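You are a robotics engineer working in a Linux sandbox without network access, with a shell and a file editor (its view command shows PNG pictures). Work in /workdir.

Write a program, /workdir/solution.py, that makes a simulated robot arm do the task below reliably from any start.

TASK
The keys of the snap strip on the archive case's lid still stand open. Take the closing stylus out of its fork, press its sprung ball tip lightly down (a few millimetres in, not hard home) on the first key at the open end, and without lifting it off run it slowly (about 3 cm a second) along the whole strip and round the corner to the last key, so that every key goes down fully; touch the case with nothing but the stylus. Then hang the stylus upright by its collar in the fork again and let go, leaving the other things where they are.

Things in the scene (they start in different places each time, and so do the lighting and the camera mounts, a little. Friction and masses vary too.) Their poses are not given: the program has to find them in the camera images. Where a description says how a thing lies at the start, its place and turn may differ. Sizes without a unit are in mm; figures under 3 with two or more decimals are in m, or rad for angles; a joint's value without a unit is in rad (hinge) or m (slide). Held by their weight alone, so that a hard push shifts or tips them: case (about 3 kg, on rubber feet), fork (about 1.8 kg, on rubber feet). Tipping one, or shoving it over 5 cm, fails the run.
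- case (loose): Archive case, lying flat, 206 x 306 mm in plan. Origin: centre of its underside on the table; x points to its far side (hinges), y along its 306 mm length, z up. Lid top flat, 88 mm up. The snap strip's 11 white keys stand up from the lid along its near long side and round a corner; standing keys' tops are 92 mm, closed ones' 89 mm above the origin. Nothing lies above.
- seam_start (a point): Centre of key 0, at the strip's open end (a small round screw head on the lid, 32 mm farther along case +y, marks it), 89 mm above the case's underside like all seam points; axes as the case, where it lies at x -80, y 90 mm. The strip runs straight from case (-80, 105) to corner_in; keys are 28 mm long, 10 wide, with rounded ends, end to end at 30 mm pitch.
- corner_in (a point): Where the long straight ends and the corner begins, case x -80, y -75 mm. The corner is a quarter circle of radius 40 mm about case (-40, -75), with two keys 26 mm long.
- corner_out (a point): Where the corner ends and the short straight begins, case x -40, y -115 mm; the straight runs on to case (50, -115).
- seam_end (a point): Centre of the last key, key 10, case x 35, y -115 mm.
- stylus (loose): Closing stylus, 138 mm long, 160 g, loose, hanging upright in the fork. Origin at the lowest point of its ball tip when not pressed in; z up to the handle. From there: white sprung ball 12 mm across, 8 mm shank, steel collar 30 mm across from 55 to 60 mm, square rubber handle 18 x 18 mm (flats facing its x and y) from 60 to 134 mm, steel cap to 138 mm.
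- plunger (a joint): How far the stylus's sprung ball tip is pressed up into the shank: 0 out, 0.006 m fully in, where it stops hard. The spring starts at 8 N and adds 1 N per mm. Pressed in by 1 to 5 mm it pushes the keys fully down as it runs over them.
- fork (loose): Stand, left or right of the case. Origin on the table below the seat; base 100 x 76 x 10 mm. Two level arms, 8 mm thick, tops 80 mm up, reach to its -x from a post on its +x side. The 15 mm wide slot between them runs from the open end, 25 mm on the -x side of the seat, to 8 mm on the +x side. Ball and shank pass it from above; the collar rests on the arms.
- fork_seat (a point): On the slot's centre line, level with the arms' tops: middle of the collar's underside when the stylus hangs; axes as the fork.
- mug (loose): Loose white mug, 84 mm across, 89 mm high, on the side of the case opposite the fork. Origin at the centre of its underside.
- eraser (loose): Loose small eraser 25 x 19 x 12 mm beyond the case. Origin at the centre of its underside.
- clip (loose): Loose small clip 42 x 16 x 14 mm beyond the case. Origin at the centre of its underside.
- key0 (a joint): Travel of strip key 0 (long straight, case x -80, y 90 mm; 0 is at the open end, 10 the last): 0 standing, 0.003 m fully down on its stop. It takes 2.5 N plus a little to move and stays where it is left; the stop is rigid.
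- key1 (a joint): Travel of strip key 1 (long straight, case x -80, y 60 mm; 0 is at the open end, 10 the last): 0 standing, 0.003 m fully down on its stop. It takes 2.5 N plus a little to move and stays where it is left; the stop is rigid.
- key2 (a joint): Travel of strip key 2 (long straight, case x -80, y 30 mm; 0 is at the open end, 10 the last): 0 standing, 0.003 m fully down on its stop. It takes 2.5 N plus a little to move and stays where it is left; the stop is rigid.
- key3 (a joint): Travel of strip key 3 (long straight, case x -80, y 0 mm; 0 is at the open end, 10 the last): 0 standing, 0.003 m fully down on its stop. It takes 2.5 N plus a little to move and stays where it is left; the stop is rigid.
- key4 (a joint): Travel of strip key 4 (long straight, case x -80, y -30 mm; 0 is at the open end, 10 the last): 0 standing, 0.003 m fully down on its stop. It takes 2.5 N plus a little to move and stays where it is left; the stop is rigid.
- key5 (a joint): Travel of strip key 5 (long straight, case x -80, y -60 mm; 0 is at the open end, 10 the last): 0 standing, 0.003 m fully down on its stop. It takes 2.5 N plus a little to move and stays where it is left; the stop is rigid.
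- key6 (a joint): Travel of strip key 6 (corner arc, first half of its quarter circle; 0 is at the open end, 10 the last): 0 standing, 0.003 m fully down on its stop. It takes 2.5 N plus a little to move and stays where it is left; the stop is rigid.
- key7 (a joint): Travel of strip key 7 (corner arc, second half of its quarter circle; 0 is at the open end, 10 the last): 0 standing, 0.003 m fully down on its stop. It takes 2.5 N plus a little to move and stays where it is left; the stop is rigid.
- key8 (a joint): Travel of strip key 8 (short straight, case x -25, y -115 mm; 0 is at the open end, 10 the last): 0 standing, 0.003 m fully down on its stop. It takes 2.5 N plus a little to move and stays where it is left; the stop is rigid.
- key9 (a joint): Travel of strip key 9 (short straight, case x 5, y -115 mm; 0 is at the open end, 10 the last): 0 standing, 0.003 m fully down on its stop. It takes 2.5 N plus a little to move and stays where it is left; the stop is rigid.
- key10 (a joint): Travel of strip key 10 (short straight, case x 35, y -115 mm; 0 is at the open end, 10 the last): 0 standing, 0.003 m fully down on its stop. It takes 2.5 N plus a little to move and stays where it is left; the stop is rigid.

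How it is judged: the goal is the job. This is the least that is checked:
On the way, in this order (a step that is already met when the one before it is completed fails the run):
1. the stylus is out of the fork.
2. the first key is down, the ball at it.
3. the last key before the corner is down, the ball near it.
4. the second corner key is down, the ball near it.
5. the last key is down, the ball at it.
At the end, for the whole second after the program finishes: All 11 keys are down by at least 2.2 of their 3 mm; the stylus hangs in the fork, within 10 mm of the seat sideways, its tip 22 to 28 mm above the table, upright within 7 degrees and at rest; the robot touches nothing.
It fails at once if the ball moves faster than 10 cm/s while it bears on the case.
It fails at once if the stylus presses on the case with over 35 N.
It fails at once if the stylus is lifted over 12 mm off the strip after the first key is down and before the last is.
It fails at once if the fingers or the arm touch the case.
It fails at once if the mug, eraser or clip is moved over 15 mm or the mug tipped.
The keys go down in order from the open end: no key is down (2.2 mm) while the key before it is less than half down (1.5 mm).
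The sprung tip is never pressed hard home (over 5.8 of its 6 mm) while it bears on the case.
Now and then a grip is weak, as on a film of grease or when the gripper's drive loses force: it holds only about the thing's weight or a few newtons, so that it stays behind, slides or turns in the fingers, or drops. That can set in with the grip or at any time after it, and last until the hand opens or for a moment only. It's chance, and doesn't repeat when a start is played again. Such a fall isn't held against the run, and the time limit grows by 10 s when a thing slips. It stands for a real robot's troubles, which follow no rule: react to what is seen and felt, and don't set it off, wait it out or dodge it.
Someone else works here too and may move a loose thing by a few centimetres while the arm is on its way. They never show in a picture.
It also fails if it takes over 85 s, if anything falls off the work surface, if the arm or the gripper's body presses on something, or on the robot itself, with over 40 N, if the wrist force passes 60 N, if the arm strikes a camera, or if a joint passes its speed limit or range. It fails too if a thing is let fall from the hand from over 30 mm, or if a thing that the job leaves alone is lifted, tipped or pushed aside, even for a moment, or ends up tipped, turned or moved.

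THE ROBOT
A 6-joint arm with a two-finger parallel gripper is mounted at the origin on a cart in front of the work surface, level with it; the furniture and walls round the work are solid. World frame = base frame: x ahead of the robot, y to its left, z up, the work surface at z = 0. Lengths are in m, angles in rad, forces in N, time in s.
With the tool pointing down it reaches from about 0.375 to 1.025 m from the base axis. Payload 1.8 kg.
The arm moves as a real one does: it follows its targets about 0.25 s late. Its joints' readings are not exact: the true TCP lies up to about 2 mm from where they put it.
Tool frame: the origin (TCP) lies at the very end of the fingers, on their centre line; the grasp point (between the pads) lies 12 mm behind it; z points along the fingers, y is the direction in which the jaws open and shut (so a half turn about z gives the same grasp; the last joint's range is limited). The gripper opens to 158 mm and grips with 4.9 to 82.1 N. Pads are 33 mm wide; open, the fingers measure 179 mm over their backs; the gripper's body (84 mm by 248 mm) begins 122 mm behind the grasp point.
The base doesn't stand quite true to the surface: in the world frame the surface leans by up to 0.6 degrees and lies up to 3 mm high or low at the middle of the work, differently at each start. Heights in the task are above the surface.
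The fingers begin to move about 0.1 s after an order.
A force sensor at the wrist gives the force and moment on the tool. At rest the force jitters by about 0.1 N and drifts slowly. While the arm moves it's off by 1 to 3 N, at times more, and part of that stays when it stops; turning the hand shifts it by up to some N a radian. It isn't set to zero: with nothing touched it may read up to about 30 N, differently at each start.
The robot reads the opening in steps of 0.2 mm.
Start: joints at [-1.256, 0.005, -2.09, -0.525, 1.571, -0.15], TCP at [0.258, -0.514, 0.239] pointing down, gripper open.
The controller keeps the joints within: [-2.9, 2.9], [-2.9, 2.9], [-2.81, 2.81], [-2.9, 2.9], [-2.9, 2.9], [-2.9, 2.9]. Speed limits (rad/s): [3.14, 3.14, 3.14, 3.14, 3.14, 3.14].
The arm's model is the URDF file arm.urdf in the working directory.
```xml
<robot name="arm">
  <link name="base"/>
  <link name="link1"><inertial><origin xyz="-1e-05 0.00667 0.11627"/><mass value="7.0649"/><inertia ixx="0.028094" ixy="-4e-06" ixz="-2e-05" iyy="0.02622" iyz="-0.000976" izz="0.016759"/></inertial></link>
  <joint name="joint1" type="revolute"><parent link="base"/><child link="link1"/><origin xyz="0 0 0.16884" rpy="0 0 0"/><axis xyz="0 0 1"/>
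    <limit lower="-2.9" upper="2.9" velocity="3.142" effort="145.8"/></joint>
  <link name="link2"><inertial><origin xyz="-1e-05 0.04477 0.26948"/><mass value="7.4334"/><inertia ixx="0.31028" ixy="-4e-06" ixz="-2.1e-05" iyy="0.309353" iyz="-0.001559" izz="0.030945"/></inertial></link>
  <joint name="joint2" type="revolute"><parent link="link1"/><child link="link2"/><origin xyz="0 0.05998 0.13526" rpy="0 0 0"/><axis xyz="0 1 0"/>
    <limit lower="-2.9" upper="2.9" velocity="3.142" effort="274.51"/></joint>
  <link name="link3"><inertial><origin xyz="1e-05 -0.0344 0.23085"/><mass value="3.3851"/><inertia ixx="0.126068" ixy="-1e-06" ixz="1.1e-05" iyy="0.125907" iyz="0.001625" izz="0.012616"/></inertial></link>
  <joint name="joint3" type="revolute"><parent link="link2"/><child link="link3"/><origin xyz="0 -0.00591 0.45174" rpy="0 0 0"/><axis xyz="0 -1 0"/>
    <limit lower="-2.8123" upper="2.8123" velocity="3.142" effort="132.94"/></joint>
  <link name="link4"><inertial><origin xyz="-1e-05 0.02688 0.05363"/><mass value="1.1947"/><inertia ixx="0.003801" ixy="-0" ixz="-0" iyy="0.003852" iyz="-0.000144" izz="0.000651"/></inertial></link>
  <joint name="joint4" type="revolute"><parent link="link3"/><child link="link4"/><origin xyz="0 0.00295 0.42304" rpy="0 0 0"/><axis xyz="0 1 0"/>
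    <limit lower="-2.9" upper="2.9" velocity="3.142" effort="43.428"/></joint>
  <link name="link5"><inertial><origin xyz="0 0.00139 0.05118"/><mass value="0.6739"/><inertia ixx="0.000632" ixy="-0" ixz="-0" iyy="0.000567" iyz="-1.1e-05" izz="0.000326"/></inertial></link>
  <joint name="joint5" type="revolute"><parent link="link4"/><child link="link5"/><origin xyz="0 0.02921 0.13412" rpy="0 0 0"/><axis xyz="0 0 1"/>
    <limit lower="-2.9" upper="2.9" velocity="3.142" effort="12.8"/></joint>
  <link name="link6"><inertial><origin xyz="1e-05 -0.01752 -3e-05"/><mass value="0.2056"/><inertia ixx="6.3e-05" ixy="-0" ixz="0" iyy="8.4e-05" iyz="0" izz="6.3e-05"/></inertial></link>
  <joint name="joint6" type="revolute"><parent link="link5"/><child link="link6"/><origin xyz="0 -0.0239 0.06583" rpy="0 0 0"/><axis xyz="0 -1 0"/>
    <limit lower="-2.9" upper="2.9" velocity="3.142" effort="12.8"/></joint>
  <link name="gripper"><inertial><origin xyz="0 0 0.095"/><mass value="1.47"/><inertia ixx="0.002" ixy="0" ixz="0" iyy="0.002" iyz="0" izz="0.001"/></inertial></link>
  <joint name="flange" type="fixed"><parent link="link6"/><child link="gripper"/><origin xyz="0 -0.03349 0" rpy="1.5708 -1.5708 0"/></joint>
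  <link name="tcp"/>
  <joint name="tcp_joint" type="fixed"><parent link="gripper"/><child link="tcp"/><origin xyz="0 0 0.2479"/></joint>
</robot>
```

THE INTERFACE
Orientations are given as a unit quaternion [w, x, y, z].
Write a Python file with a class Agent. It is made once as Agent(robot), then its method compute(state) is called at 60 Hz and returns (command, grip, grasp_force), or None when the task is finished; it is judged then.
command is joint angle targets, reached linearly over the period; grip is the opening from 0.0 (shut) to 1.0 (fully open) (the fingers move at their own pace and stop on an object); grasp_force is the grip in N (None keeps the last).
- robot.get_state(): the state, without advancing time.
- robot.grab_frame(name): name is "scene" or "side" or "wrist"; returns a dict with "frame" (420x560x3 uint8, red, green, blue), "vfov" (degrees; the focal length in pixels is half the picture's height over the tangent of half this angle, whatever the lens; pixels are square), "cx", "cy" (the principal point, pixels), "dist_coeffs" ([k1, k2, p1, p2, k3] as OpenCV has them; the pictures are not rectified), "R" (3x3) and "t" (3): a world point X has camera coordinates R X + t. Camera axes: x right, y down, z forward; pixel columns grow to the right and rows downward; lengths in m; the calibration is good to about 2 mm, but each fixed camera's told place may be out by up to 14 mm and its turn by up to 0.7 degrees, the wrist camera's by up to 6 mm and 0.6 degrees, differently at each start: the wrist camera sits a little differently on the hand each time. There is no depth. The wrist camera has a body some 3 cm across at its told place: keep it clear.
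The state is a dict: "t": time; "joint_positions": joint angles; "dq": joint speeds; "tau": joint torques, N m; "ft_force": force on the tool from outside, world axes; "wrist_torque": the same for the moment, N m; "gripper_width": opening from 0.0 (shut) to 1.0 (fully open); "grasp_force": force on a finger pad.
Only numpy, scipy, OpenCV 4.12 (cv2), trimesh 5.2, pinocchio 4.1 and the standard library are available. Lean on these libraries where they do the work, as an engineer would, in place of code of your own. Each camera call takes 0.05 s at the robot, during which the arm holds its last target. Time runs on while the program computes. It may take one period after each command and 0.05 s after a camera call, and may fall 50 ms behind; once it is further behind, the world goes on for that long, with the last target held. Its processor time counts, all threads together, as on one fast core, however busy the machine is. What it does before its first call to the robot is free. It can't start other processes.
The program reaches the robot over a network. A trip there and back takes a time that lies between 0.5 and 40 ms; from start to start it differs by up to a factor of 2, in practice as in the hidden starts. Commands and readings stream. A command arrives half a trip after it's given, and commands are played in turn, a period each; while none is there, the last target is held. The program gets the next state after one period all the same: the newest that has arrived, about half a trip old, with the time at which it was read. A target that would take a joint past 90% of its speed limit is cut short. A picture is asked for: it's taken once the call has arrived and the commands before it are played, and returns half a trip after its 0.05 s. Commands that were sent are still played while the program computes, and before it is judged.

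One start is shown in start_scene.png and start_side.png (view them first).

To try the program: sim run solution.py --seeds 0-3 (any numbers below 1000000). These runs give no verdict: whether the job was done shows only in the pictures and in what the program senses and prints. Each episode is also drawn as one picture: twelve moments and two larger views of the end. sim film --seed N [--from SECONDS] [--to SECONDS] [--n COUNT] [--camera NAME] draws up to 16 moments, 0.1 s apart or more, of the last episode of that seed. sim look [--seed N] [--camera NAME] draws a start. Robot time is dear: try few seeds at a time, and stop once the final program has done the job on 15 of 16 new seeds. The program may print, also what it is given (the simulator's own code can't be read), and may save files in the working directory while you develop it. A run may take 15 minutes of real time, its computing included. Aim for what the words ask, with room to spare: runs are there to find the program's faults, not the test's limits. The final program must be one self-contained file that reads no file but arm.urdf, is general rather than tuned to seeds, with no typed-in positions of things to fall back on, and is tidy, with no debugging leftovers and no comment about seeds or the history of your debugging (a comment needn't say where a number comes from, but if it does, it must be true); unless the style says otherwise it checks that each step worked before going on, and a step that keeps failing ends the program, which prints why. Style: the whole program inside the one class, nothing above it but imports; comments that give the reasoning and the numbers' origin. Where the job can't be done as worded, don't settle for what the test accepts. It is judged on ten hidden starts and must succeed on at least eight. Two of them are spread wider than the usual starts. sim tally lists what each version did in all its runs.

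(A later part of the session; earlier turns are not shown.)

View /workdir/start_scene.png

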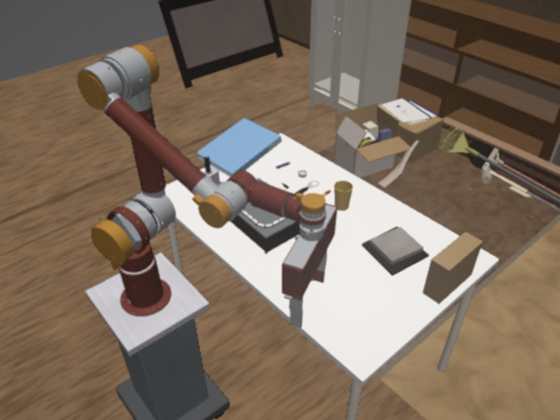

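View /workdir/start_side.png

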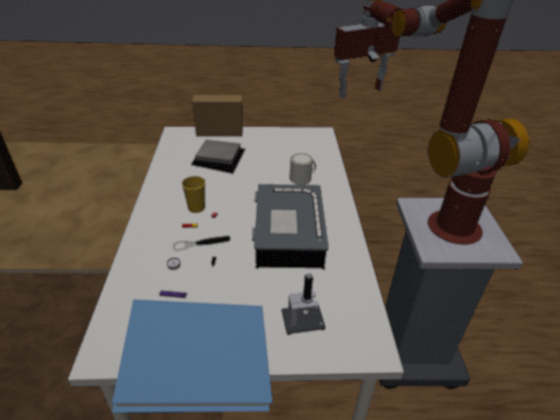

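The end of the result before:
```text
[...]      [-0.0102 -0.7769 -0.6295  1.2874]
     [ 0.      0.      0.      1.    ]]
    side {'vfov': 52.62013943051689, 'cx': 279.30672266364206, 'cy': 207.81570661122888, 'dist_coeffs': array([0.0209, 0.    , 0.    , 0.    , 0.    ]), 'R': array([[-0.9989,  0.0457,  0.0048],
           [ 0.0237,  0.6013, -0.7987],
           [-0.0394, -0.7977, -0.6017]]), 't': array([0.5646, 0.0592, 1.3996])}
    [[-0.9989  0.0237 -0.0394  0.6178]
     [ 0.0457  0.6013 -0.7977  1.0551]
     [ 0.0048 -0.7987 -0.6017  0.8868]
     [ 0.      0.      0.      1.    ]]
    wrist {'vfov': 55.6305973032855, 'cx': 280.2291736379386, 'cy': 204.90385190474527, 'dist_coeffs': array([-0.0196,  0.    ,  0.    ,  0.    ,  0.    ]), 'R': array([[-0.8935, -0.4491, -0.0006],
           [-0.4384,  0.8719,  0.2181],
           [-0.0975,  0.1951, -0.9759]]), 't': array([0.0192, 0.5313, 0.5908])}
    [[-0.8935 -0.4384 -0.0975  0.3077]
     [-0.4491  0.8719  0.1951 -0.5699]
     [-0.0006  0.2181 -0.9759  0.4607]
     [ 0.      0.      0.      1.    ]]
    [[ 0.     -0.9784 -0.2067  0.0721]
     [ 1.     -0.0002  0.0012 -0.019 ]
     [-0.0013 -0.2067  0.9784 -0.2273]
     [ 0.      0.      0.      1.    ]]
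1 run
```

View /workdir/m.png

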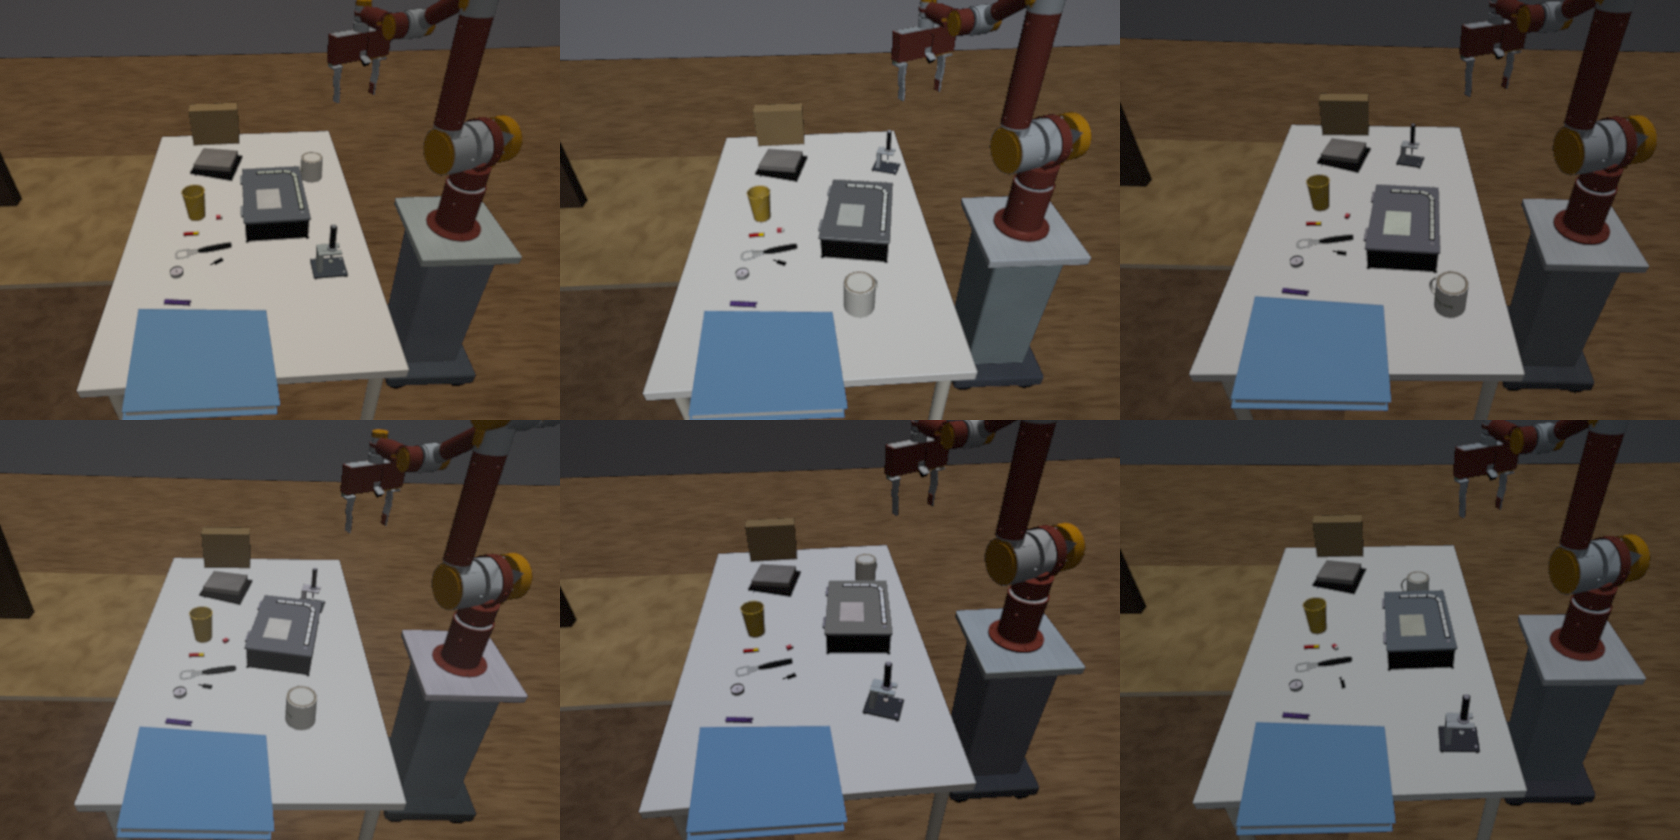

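```bash
cd /workdir; mkdir -p d; cat > p1.py <<'E'
import numpy as np, pinocchio as pin, pickle, time
from scipy.spatial.transform import Rotation as Ro
class Agent:
    def __init__(s,robot):
        s.r=robot
        s.m=pin.buildModelFromUrdf('arm.urdf');s.d=s.m.createData();s.f=s.m.getFrameId('tcp')
        s.st=robot.get_state();s.q=np.array(s.st['joint_positions']);s.g=1.;s.log=[];s.fr=[]
        s.gen=s.main()
    def fk(s,q):
        pin.framesForwardKinematics(s.m,s.d,q);return s.d.oMf[s.f].homogeneous.copy()
    def ik(s,p,yaw):
        R=Ro.from_euler('z',yaw).as_matrix()@np.diag([1,-1,-1.]);q=s.q.copy()
        for i in range(50):
            T=s.fk(q);e=np.r_[p-T[:3,3],pin.log3(R@T[:3,:3].T)]
            if abs(e).max()<1e-6:break
            J=pin.computeFrameJacobian(s.m,s.d,q,s.f,pin.LOCAL_WORLD_ALIGNED)
            dq=np.linalg.solve(J,e);q+=dq*min(1,.3/abs(dq).max())
        return q
    def go(s,p,yaw,T,tag=None):
        A=s.fk(s.q);p0=A[:3,3];y0=np.arctan2(A[1,0],A[0,0]);n=int(T*60)
        for i in range(1,n+1):
            u=i/n;u=u**3*(10-15*u+6*u*u)
            s.q=s.ik(p0+u*(np.array(p)-p0),y0+u*(yaw-y0));yield
        for i in range(45):yield
        s.snap()
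    def snap(s,n='wrist'):
        f=s.r.grab_frame(n);f['name']=n;f['q']=s.r.get_state()['joint_positions'];f['T']=s.fk(f['q']);f['qc']=s.q.copy();s.fr.append(f);return f
    def main(s):
        f=s.snap('side');s.snap('scene')
        ray=f['R'].T@np.array([(333-f['cx'])/425,(227-f['cy'])/425,1]);c=-f['R'].T@f['t'];P=c+ray*(.163-c[2])/ray[2];print(P)
        yield from s.go([.5,-.25,.33],0,2)
        yield from s.go([.5,0,.33],0,1.2)
        yield from s.go([.5,.25,.33],0,1.2)
        yield from s.go([P[0],P[1],.22],0,1.2)
        yield from s.go([P[0],P[1],.22],1.57,1.5)
        yield from s.go([P[0],P[1],.22],-1.0,2)
        yield from s.go([P[0]-.03,P[1],.17],0,1.2)
        yield from s.go([P[0],P[1],.10],0,1.2)
        yield from s.go([P[0],P[1],.25],0,1.2)
        yield from s.go([.53,-.1,.2],0,1.5)
        yield from s.go([.53,-.1,.2],-1.57,1.5)
        s.g=.114
        yield from s.go([.5,0,.17],0,1.5)
        s.snap('side');s.snap('scene')
        pickle.dump((s.fr,s.log),open('d/p1.pkl','wb'))
    def compute(s,st):
        s.st=st;s.log.append((st,s.q.copy()))
        try: next(s.gen)
        except StopIteration: return None
        return s.q,s.g,40
E
sim run p1.py --seeds 1; python3 -c "
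import pickle,cv2,numpy as np
np.set_printoptions(precision=4,suppress=True,linewidth=150)
fr,log=pickle.load(open('d/p1.pkl','rb'))
w=[f for f in fr if f['name']=='wrist']
for f in w:
    C=np.eye(4);C[:3,:3]=f['R'].T;C[:3,3]=-f['R'].T@f['t'];H=np.linalg.inv(f['T'])@C
    print(H[:3,3],H[:3,2],f['q']-f['qc'])
im=[f['frame'][...,::-1] for f in w]
cv2.imwrite('m.png',np.vstack([np.hstack(im[i:i+3]) for i in (0,3,6,9)]))
"
```

View /workdir/m.png

```text
seed 1: ran (28.51 s)
  peaks (forces smoothed over 0.04 s; joint_speed as a share of its limit): {'wrist_N': 1.88, 'joint_speed': 0.74}
  printed:
    [0.43087194 0.1863005  0.163     ]
seed 1 drawn, picture: /workdir/pics/film_2_1.png
1 run
[ 0.0721 -0.0189 -0.2273] [-0.2067  0.0012  0.9784] [-0.0001 -0.     -0.0001 -0.      0.     -0.    ]
[ 0.0721 -0.0189 -0.2273] [-0.2067  0.0012  0.9784] [-0.0004  0.      0.0001  0.      0.     -0.0001]
[ 0.0721 -0.0189 -0.2273] [-0.2068  0.0013  0.9784] [-0.0003 -0.0001 -0.0001  0.0002  0.0001 -0.    ]
[ 0.0722 -0.019  -0.2273] [-0.2066  0.0012  0.9784] [-0.0001  0.      0.0002 -0.      0.0001  0.    ]
[ 0.0721 -0.019  -0.2273] [-0.2067  0.0013  0.9784] [-0.0001  0.      0.      0.      0.0001  0.0001]
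[ 0.0721 -0.019  -0.2273] [-0.2067  0.0013  0.9784] [-0.0001  0.     -0.     -0.      0.     -0.0001]
[ 0.0721 -0.0189 -0.2273] [-0.2066  0.0012  0.9784] [ 0.0002 -0.      0.0001 -0.      0.      0.0002]
[ 0.0721 -0.019  -0.2273] [-0.2066  0.0012  0.9784] [-0.0001 -0.0002  0.      0.      0.0001 -0.    ]
[ 0.0721 -0.019  -0.2272] [-0.2068  0.0013  0.9784] [-0.0001  0.0001 -0.0003 -0.0001  0.      0.    ]
[ 0.0721 -0.019  -0.2273] [-0.2067  0.0013  0.9784] [ 0.0002 -0.0001 -0.0001  0.0001 -0.0003 -0.    ]
[ 0.0721 -0.019  -0.2273] [-0.2067  0.0013  0.9784] [-0.      0.     -0.     -0.     -0.0001 -0.0002]
[ 0.0722 -0.0189 -0.2273] [-0.2066  0.0012  0.9784] [ 0.0001  0.      0.0002 -0.      0.0004  0.0001]
```

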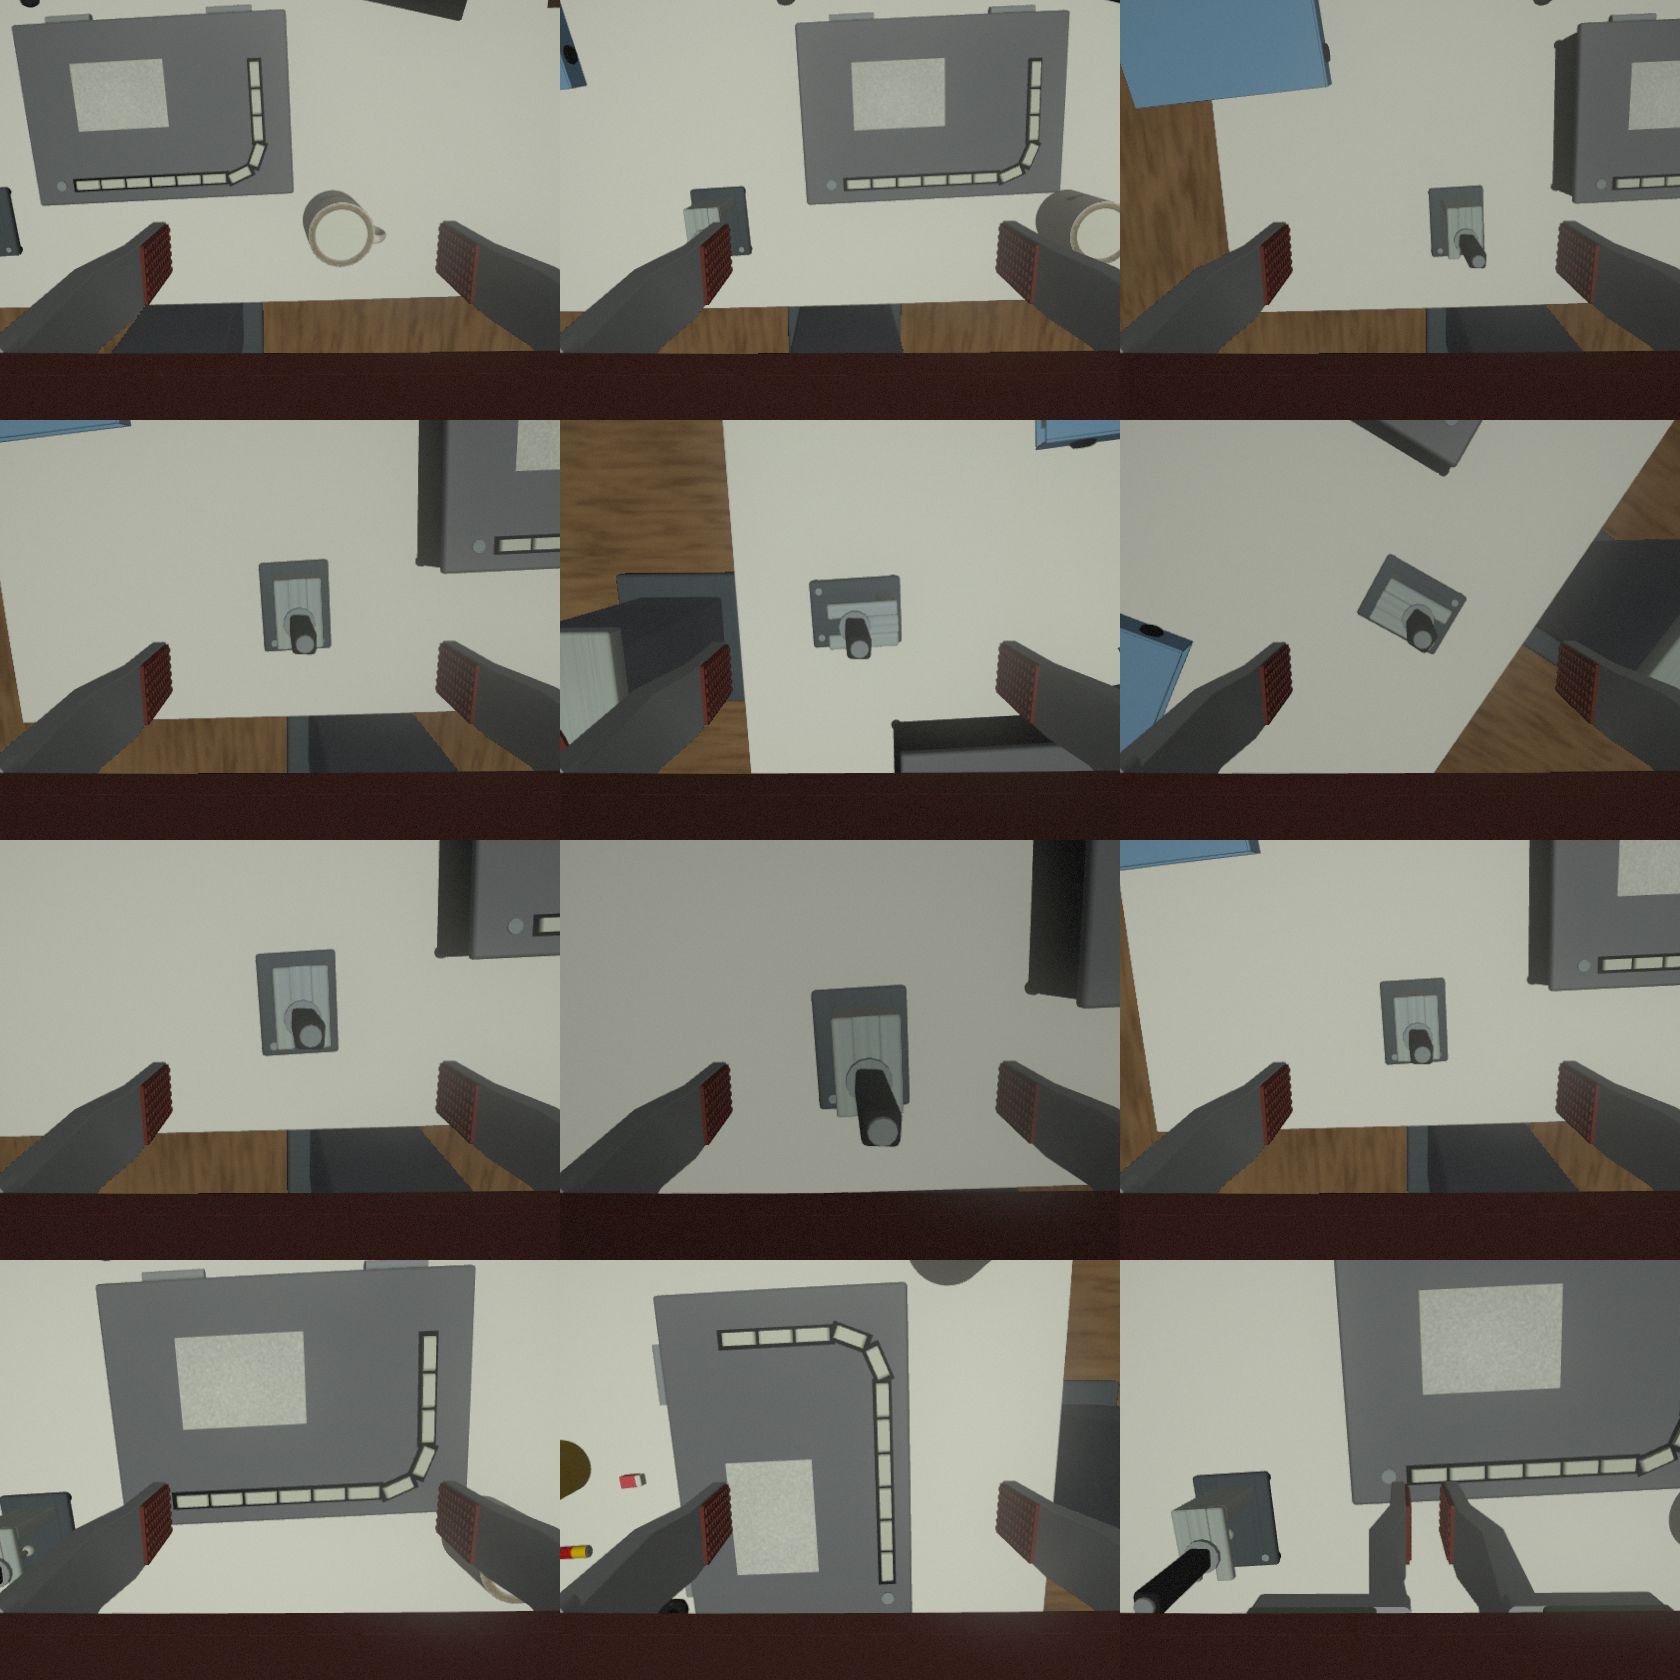

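```bash
cd /workdir; python3 -c "
import pickle,cv2,numpy as np
np.set_printoptions(precision=4,suppress=True,linewidth=150)
fr,log=pickle.load(open('d/p1.pkl','rb'))
w=[f for f in fr if f['name']=='wrist']
def z(f,x,y,h=90):
    im=cv2.copyMakeBorder(f['frame'][...,::-1],100,100,100,100,0)[y-h+100:y+h+100,x-h+100:x+h+100]
    return cv2.resize(im,(540,540),interpolation=cv2.INTER_CUBIC)
a=[z(w[3],295,185,60),z(w[4],295,195,60),z(w[5],292,185,60),z(w[6],297,165,60),z(w[7],300,225),z(w[11],80,280),z(fr[0],330,250,40),z(fr[-1],205,200,40),z(w[11],310,230)]
cv2.imwrite('m.png',np.vstack([np.hstack(a[i:i+3]) for i in (0,3,6)]))
for st,q in log[::25]: print(round(st['t'],2),st['ft_force'],st['wrist_torque'],round(st['gripper_width'],3))
"; python3 -c "import matplotlib"
```

View /workdir/m.png

```text
0.0 [  2.3389 -15.0144  -6.7972] [ 0.0404  0.0128 -0.0007] 0.999
0.54 [  1.7179 -15.0813  -7.3364] [ 0.0111  0.0868 -0.0094] 0.999
0.96 [  2.5749 -15.3836  -7.9251] [ 0.0253  0.1058 -0.0527] 0.999
1.38 [  3.113  -14.0111  -6.4744] [ 0.0215  0.0828 -0.1446] 0.999
1.79 [  2.0335 -12.7728  -6.417 ] [ 0.0712  0.0553 -0.1973] 0.999
2.21 [  3.3428 -13.506   -7.1362] [ 0.0345  0.0741 -0.198 ] 0.999
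2.62 [  2.3674 -13.634   -7.1656] [-0.0051  0.1139 -0.1974] 0.999
3.11 [  2.2274 -13.7783  -7.2315] [-0.0107  0.1212 -0.2125] 0.999
3.52 [  1.543  -15.0189  -7.4812] [-0.1305  0.1413 -0.1931] 0.999
3.94 [  1.8407 -13.5815  -8.4498] [ 0.0813  0.0958 -0.2204] 0.999
4.36 [  2.5424 -13.3804  -7.0527] [ 0.0538  0.1304 -0.2141] 0.999
4.78 [  2.4382 -14.0797  -6.8487] [-0.0034  0.1182 -0.2172] 0.999
5.25 [  2.4785 -14.5341  -7.2066] [-0.0948  0.0979 -0.207 ] 0.999
5.67 [  2.8619 -15.5975  -7.4843] [-0.1084  0.11   -0.2087] 0.999
6.08 [  3.3532 -13.1416  -6.3872] [ 0.1374  0.0956 -0.2088] 0.999
6.5 [  2.9426 -14.174   -7.0254] [ 0.0058  0.1234 -0.2119] 0.999
6.98 [  2.9892 -13.8683  -6.9321] [-0.0122  0.0952 -0.2005] 0.999
7.4 [  3.628  -13.9826  -5.8974] [ 0.0383  0.0093 -0.2039] 0.999
7.82 [  1.8496 -13.9174  -5.7293] [-0.0128  0.1133 -0.2179] 0.999
8.23 [  2.0572 -13.7767  -7.8888] [-0.039   0.1594 -0.2067] 0.999
8.65 [  2.3883 -13.9627  -6.8315] [-0.0146  0.113  -0.2059] 0.999
9.13 [  2.3413 -13.9471  -6.7464] [-0.0046  0.1119 -0.2095] 0.999
9.55 [  2.8945 -13.3805  -6.5897] [-0.0095  0.1156 -0.2381] 0.999
9.97 [  2.0284 -13.5478  -7.6837] [-0.0727  0.1194 -0.2027] 0.999
10.38 [  2.0358 -13.4136  -6.6075] [-0.1188  0.0585 -0.1112] 0.999
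10.8 [  1.8307 -13.4951  -6.8214] [-0.128   0.0379 -0.1004] 0.999
11.22 [  2.1738 -13.3128  -6.7167] [-0.1344  0.0481 -0.0988] 0.999
11.69 [  1.6488 -13.6077  -7.2999] [-0.1498  0.0524 -0.0775] 0.999
12.11 [  2.2348 -13.1974  -7.6943] [-0.1116  0.0903 -0.1456] 0.999
12.53 [  2.2605 -13.7241  -6.2466] [-0.0425  0.126  -0.2186] 0.999
12.94 [  3.1233 -13.9138  -6.3322] [ 0.0395  0.0831 -0.1323] 0.999
13.36 [  2.734  -14.8016  -6.6317] [ 0.045   0.0413 -0.0463] 0.999
13.78 [  2.659  -14.44    -6.9995] [ 0.0609  0.0429 -0.0427] 0.999
14.26 [  2.5674 -14.6274  -7.0065] [ 0.0733  0.0401 -0.0233] 0.999
14.68 [  3.2185 -14.4262  -6.6409] [ 0.0581  0.0453 -0.0807] 0.999
15.09 [  2.5025 -14.8716  -6.2993] [ 0.026   0.124  -0.1748] 0.999
15.51 [  2.8807 -14.1668  -6.8146] [-0.0242  0.1264 -0.2134] 0.999
15.93 [  2.1446 -13.7388  -7.179 ] [-0.006   0.1221 -0.2206] 0.999
16.41 [  2.0345 -14.3616  -6.5649] [-0.0075  0.1292 -0.2272] 0.999
16.82 [  2.3053 -13.7227  -7.1108] [ 0.0011  0.131  -0.2204] 0.999
17.24 [  2.7826 -13.975   -7.7252] [ 0.0265  0.097  -0.2057] 0.999
17.66 [  2.4442 -13.9679  -7.0416] [-0.001   0.1152 -0.2001] 0.999
18.07 [  2.5088 -13.58    -6.6174] [-0.0044  0.1212 -0.2091] 0.999
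18.55 [  1.8736 -13.9548  -7.7982] [ 0.0112  0.1652 -0.2093] 0.999
18.97 [  2.5378 -13.7461  -7.2216] [ 0.0056  0.112  -0.2092] 0.999
19.38 [  3.0022 -14.2358  -6.3657] [-0.0125  0.1229 -0.209 ] 0.999
19.8 [  2.5887 -14.4746  -6.912 ] [-0.0053  0.118  -0.2171] 0.999
20.28 [  2.3043 -14.327   -7.1452] [-0.008   0.1158 -0.2105] 0.999
20.7 [  3.0222 -12.7423  -5.8897] [ 0.0923  0.1182 -0.2037] 0.999
21.12 [  2.774  -13.4095  -6.3276] [-0.0113  0.0785 -0.2188] 0.999
21.53 [  2.6409 -14.7657  -6.5951] [-0.1195  0.0587 -0.1991] 0.999
21.95 [  2.4485 -14.2747  -7.0947] [-0.0197  0.0992 -0.2152] 0.999
22.37 [  2.6273 -13.9729  -6.8266] [ 0.0033  0.0931 -0.2178] 0.999
22.85 [  2.8681 -13.9817  -6.8084] [-0.0017  0.1065 -0.1926] 0.999
23.27 [  2.6026 -14.0794  -7.058 ] [ 0.034   0.0945 -0.1306] 0.999
23.68 [  2.5153 -14.4953  -7.1419] [0.0611 0.0214 0.0054] 0.999
24.1 [  1.5061 -15.3799  -6.9266] [ 0.0554 -0.0154  0.0966] 0.999
24.52 [  1.8156 -14.5599  -6.9255] [ 0.0477 -0.0107  0.1019] 0.999
24.99 [  2.0369 -14.7937  -6.9719] [ 0.0381 -0.0218  0.0969] 0.868
25.41 [  2.2271 -15.906   -6.9798] [-0.016   0.0235  0.0594] 0.138
25.82 [  2.9301 -14.3342  -6.4706] [ 0.0502  0.0775 -0.087 ] 0.114
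26.24 [  3.2327 -14.1129  -7.1886] [ 0.0472  0.1158 -0.193 ] 0.114
26.66 [  2.8127 -14.1701  -6.6146] [ 0.0007  0.1098 -0.2122] 0.114
Traceback (most recent call last):
  File "<string>", line 1, in <module>
    import matplotlib
ModuleNotFoundError: No module named 'matplotlib'
```

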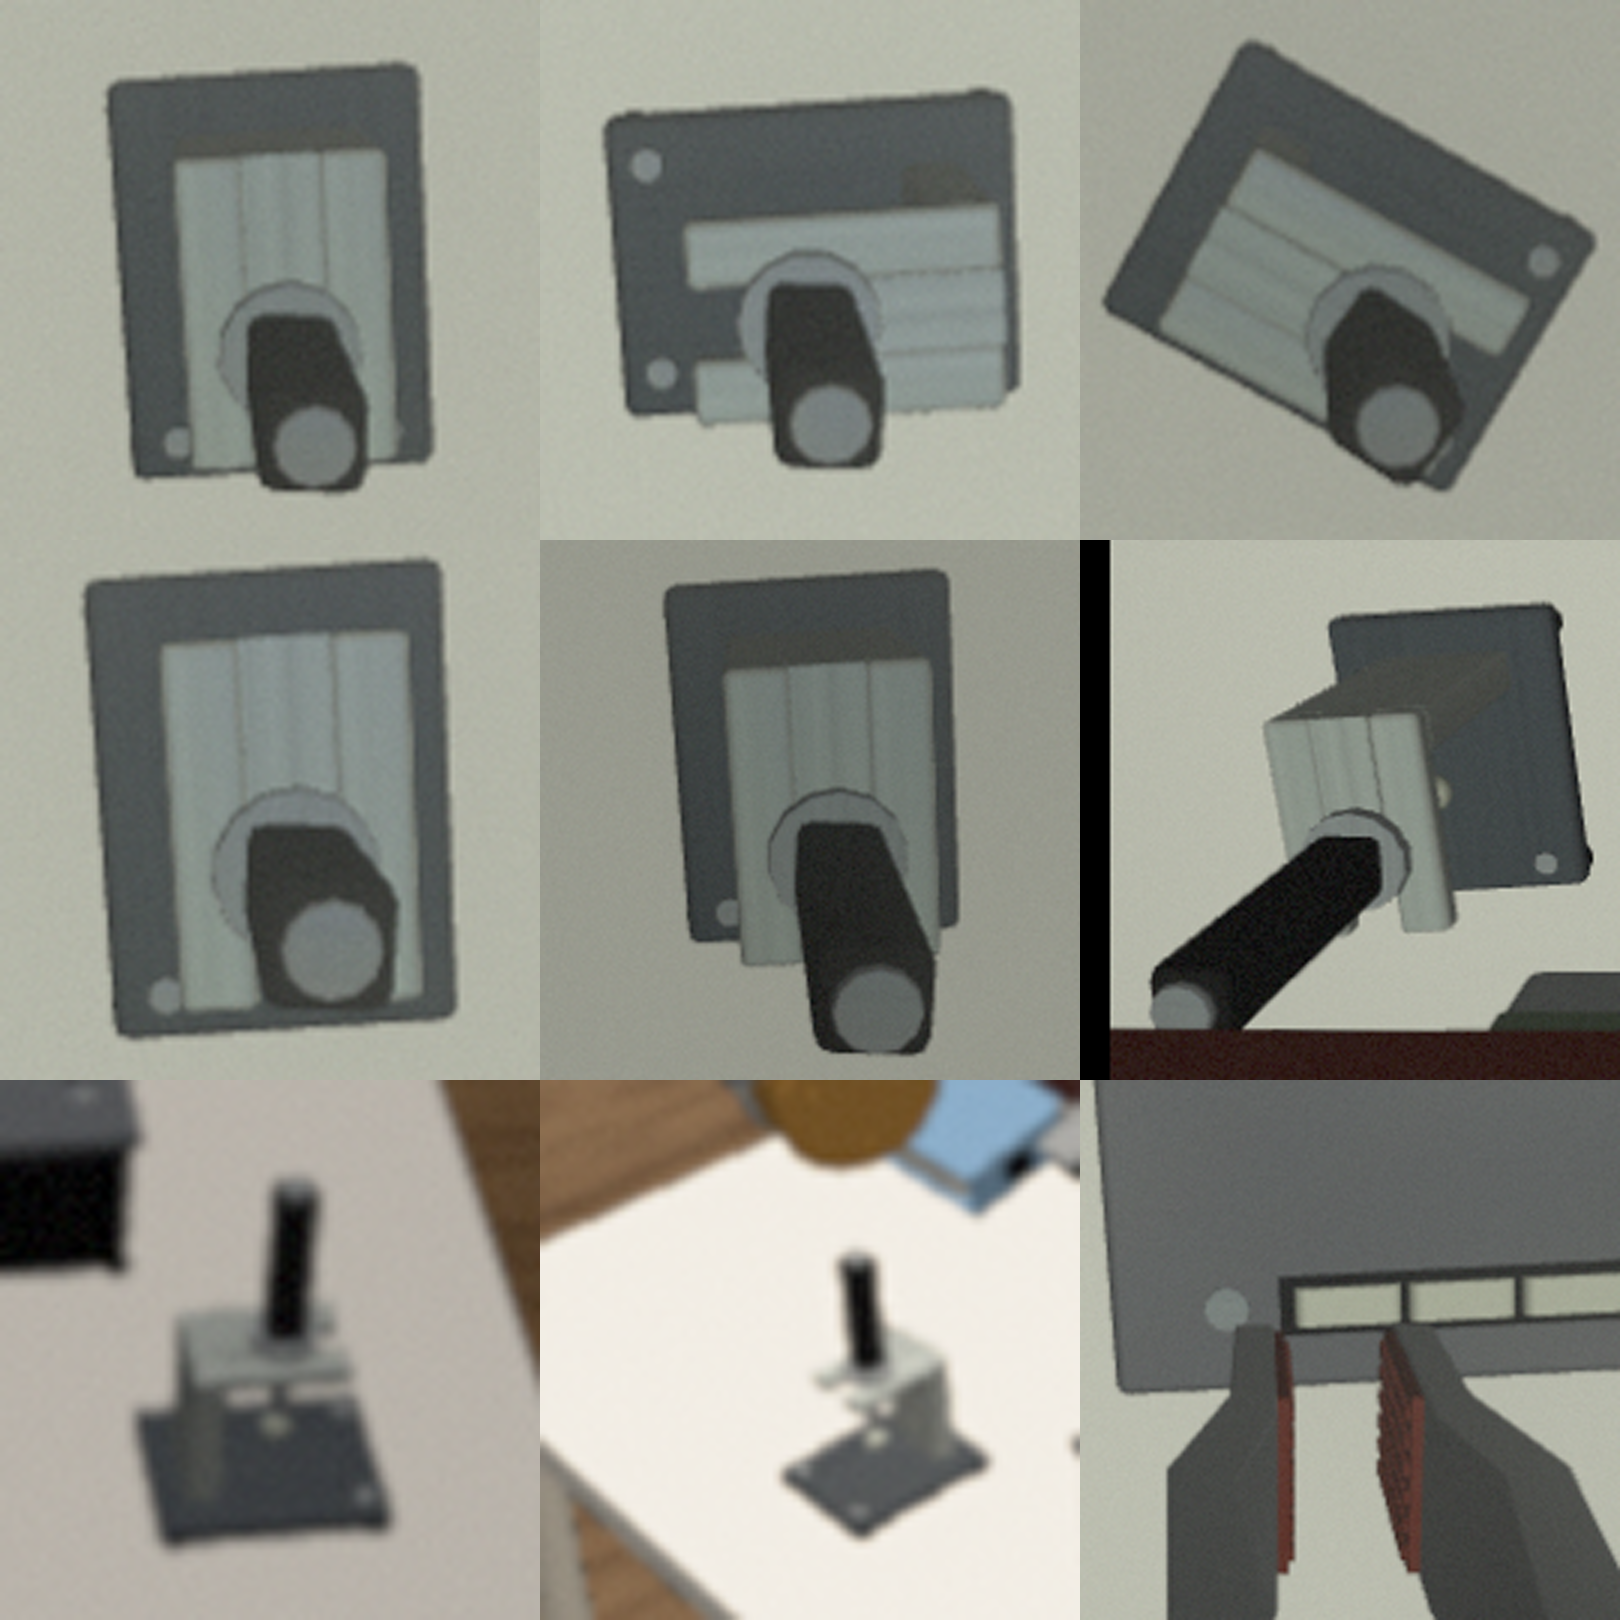

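```bash
cd /workdir; cat > off1.py <<'E'
import pickle,cv2,numpy as np,time
from scipy.optimize import least_squares
from scipy.spatial.transform import Rotation as Ro
np.set_printoptions(precision=4,suppress=True,linewidth=150)
fr,log=pickle.load(open('d/p1.pkl','rb'))
w=[f for f in fr if f['name']=='wrist']
def pose(v):
    T=np.eye(4);T[:3,:3]=Ro.from_rotvec(v[3:6]).as_matrix();T[:3,3]=v[:3];return T
for f in w:
    F=210/np.tan(np.radians(f['vfov']/2));f['K']=np.array([[F,0,f['cx']],[0,F,f['cy']],[0,0,1]])
    f['g']=cv2.cvtColor(cv2.undistort(f['frame'],f['K'],f['dist_coeffs']),cv2.COLOR_RGB2GRAY)
    C=np.eye(4);C[:3,:3]=f['R'].T;C[:3,3]=-f['R'].T@f['t'];f['C']=C
def back(f,uv,z,E=np.eye(4)):
    C=f['C']@E;r=np.c_[uv,np.ones(len(uv))]@np.linalg.inv(f['K']).T@C[:3,:3].T
    return C[:3,3]+r*((z-C[2,3])/r[:,2:])
def proj(f,P,E=np.eye(4),k=1):
    C=f['C']@E;X=(P-C[:3,3])@C[:3,:3];return X[:,:2]/X[:,2:]*f['K'][0,0]*k+f['K'][:2,2]
a=np.radians([22.5,67.5])
KEY=np.array([(-80,90-30*i) for i in range(6)]+[(-40-40*np.cos(t),-75-40*np.sin(t)) for t in a]+[(-25+30*i,-115) for i in range(3)])/1e3
def blobs(f):
    g=f['g'];hi=cv2.dilate(g,np.ones((9,9))).astype(float)
    m=((g>0.72*hi)&(g>0.7*np.percentile(g,90))).astype(np.uint8)
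    n,l,st,c=cv2.connectedComponentsWithStats(m,connectivity=4);out=[]
    for i in range(1,n):
        if not 60<st[i,4]<1500:continue
        x,y,W,H=st[i,:4];v,u=np.nonzero(l[y:y+H,x:x+W]==i);P=back(f,np.c_[u+x,v+y],.092)[:,:2]
        e,V=np.linalg.eigh(np.cov(P.T));s=np.sqrt(12*e)*1e3
        if 6<s[0]<14 and 19<s[1]<31: out.append((c[i],P.mean(0),V[:,1],s))
    return out
obs=[]
for j,f in enumerate(w):
    b=blobs(f);print(j,len(b),np.array([x[3] for x in b]).round(1).tolist())
    if len(b)<7:continue
    P=np.array([x[1] for x in b]);best=(0,)
    for x in b:
      for s in(1,-1):
        d=x[2]*s;R=np.array([[d[1],d[0]],[-d[0],d[1]]])
        for k in range(6):
            Q=(KEY-KEY[k])@R.T+x[1];D=np.linalg.norm(Q[:,None]-P,axis=2);sc=np.maximum(0,1-D.min(1)/.012).sum()
            if sc>best[0]:best=(sc,D)
    D=best[1];k=np.nonzero(D.min(1)<.012)[0];obs.append((f,k,np.array([b[i][0] for i in D.argmin(1)[k]])))
def res(x):
    E=pose(x[:6]);T=pose(x[6:12]);K=np.c_[KEY,np.zeros(11)]@T[:3,:3].T+T[:3,3]
    return np.concatenate([(proj(f,K[k],E,1+x[12])-uv).ravel()/.3 for f,k,uv in obs]+[x[:3]/.004,x[3:6]/.007,[(x[8]-.092)/.003],x[9:11]/.007,[x[12]/.005]])
r=least_squares(res,np.r_[np.zeros(6),.57,-.1,.092,0,0,0,0],x_scale=.001);print(r.x,np.std(r.fun)*.3);print(np.sqrt(np.diag(np.linalg.inv(r.jac.T@r.jac))))
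E=pose(r.x[:6]);T=pose(r.x[6:12])
for f,k,uv in obs:
    P=(back(f,uv,r.x[8],E)-T[:3,3])@T[:3,:3];print(k,((P[:,:2]-KEY[k])*1e3).T.round(1))
ims=[]
for z in (.010,.080,.085,.163):
  row=[]
  for j in (3,4,6,7):
    u,v=np.meshgrid(np.arange(420),np.arange(420));P=np.c_[.5-v.ravel()*.0003,.25-u.ravel()*.0003,np.full(u.size,z+r.x[8]-.092)]
    uv=proj(w[j],P,E).astype(np.float32).reshape(420,420,2);row.append(cv2.remap(w[j]['g'],uv,None,cv2.INTER_CUBIC))
  ims.append(np.hstack(row))
cv2.imwrite('m.png',np.vstack(ims))
t=np.array([s['t'] for s,q in log]);q=np.array([s['joint_positions'] for s,q in log]);c=np.array([q for s,q in log])
for lag in (.15,.2,.22,.25,.28,.3): print(lag,np.std(np.interp(t-lag,t,c[:,5])-q[:,5]))
print(np.diff(t)[:10],[ (round(s['t'],2),round(s['gripper_width'],3)) for s,q in log if .12<s['gripper_width']<.99][::3])
E
python3 off1.py
```

View /workdir/m.png

```text
0 11 [[9.6, 25.6], [9.5, 24.9], [9.7, 26.2], [10.0, 24.1], [9.8, 24.3], [9.7, 26.5], [9.7, 26.3], [9.7, 26.1], [9.7, 25.9], [9.4, 26.4], [9.2, 26.1]]
1 11 [[9.4, 25.6], [9.6, 25.1], [9.6, 25.5], [9.6, 23.5], [9.8, 23.6], [9.7, 25.5], [9.7, 25.7], [9.7, 25.7], [9.7, 25.6], [9.7, 27.0], [9.7, 25.9]]
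2 2 [[9.3, 24.4], [9.3, 25.4]]
3 2 [[9.5, 19.5], [9.3, 25.9]]
4 0 []
5 0 []
6 0 []
7 0 []
8 2 [[9.2, 25.4], [9.2, 25.5]]
9 11 [[9.7, 25.8], [9.7, 25.8], [9.9, 26.1], [9.6, 24.2], [9.7, 23.8], [9.8, 26.0], [9.8, 26.3], [9.8, 26.6], [9.9, 26.3], [9.8, 26.5], [9.8, 26.5]]
10 12 [[9.7, 24.2], [9.8, 26.2], [9.6, 25.8], [9.6, 25.7], [9.7, 24.2], [9.8, 26.1], [9.8, 26.5], [9.8, 26.6], [9.7, 26.6], [9.8, 26.5], [9.8, 26.6], [10.9, 24.8]]
11 7 [[9.7, 23.2], [9.6, 25.6], [9.7, 25.6], [9.8, 25.2], [9.8, 25.7], [9.8, 26.0], [9.8, 26.1]]
[ 0.0038 -0.0012  0.0004  0.002   0.0026  0.0046  0.5857 -0.0949  0.0924 -0.0037  0.0005  0.0478 -0.0023] 0.18266628805328367
[0.0003 0.0006 0.0024 0.0008 0.0006 0.0005 0.0001 0.0001 0.0024 0.0022 0.0035 0.0008 0.002 ]
[ 0  1  2  3  4  5  6  7  8  9 10] [[-0.   0.  -0.1 -0.1 -0.1 -0.3 -0.2 -0.   0.  -0.3 -0.4]
 [-0.6 -0.4 -0.3 -0.  -0.4 -0.3 -0.3 -0.2 -0.2 -0.3 -0.3]]
[ 0  1  2  3  4  5  6  7  8  9 10] [[ 0.1  0.  -0.  -0.  -0.1 -0.2 -0.4 -0.3  0.3 -0.2 -0.4]
 [ 0.4 -0.   0.1  0.7  0.2  0.5  0.4  0.3  0.3  0.4  0.5]]
[ 0  1  2  3  4  5  6  7  8  9 10] [[ 0.1 -0.  -0.1 -0.1 -0.2 -0.3 -0.4 -0.   0.1  0.3  0.1]
 [-0.2 -0.2 -0.   0.1 -0.2  0.1  0.  -0.2 -0.1 -0.1 -0.1]]
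[ 0  1  2  3  4  5  6  7  8  9 10] [[ 0.2  0.2  0.2  0.1  0.  -0.1  0.1  0.3 -0.  -0.1 -0.3]
 [-0.3 -0.2 -0.4 -0.1  0.   0.1  0.   0.2  0.4  0.3  0.2]]
[0 1 2 3 4 5 6] [[ 0.1  0.1  0.1  0.   0.  -0.  -0.3]
 [ 0.3  0.3  0.6  0.3  0.3  0.5  0.3]]
0.15 0.06917740904922857
0.2 0.03545316980675763
0.22 0.022996940488603942
0.25 0.013269567232557542
0.28 0.026575735059284643
0.3 0.039390598389827065
[0.1417 0.0166 0.0167 0.0167 0.0166 0.0167 0.0167 0.0166 0.0167 0.0167] [(24.91, 0.986), (24.96, 0.923), (25.01, 0.84), (25.06, 0.748), (25.11, 0.654), (25.16, 0.56), (25.21, 0.465), (25.26, 0.37), (25.31, 0.275), (25.36, 0.183), (25.41, 0.138), (25.46, 0.123)]
```

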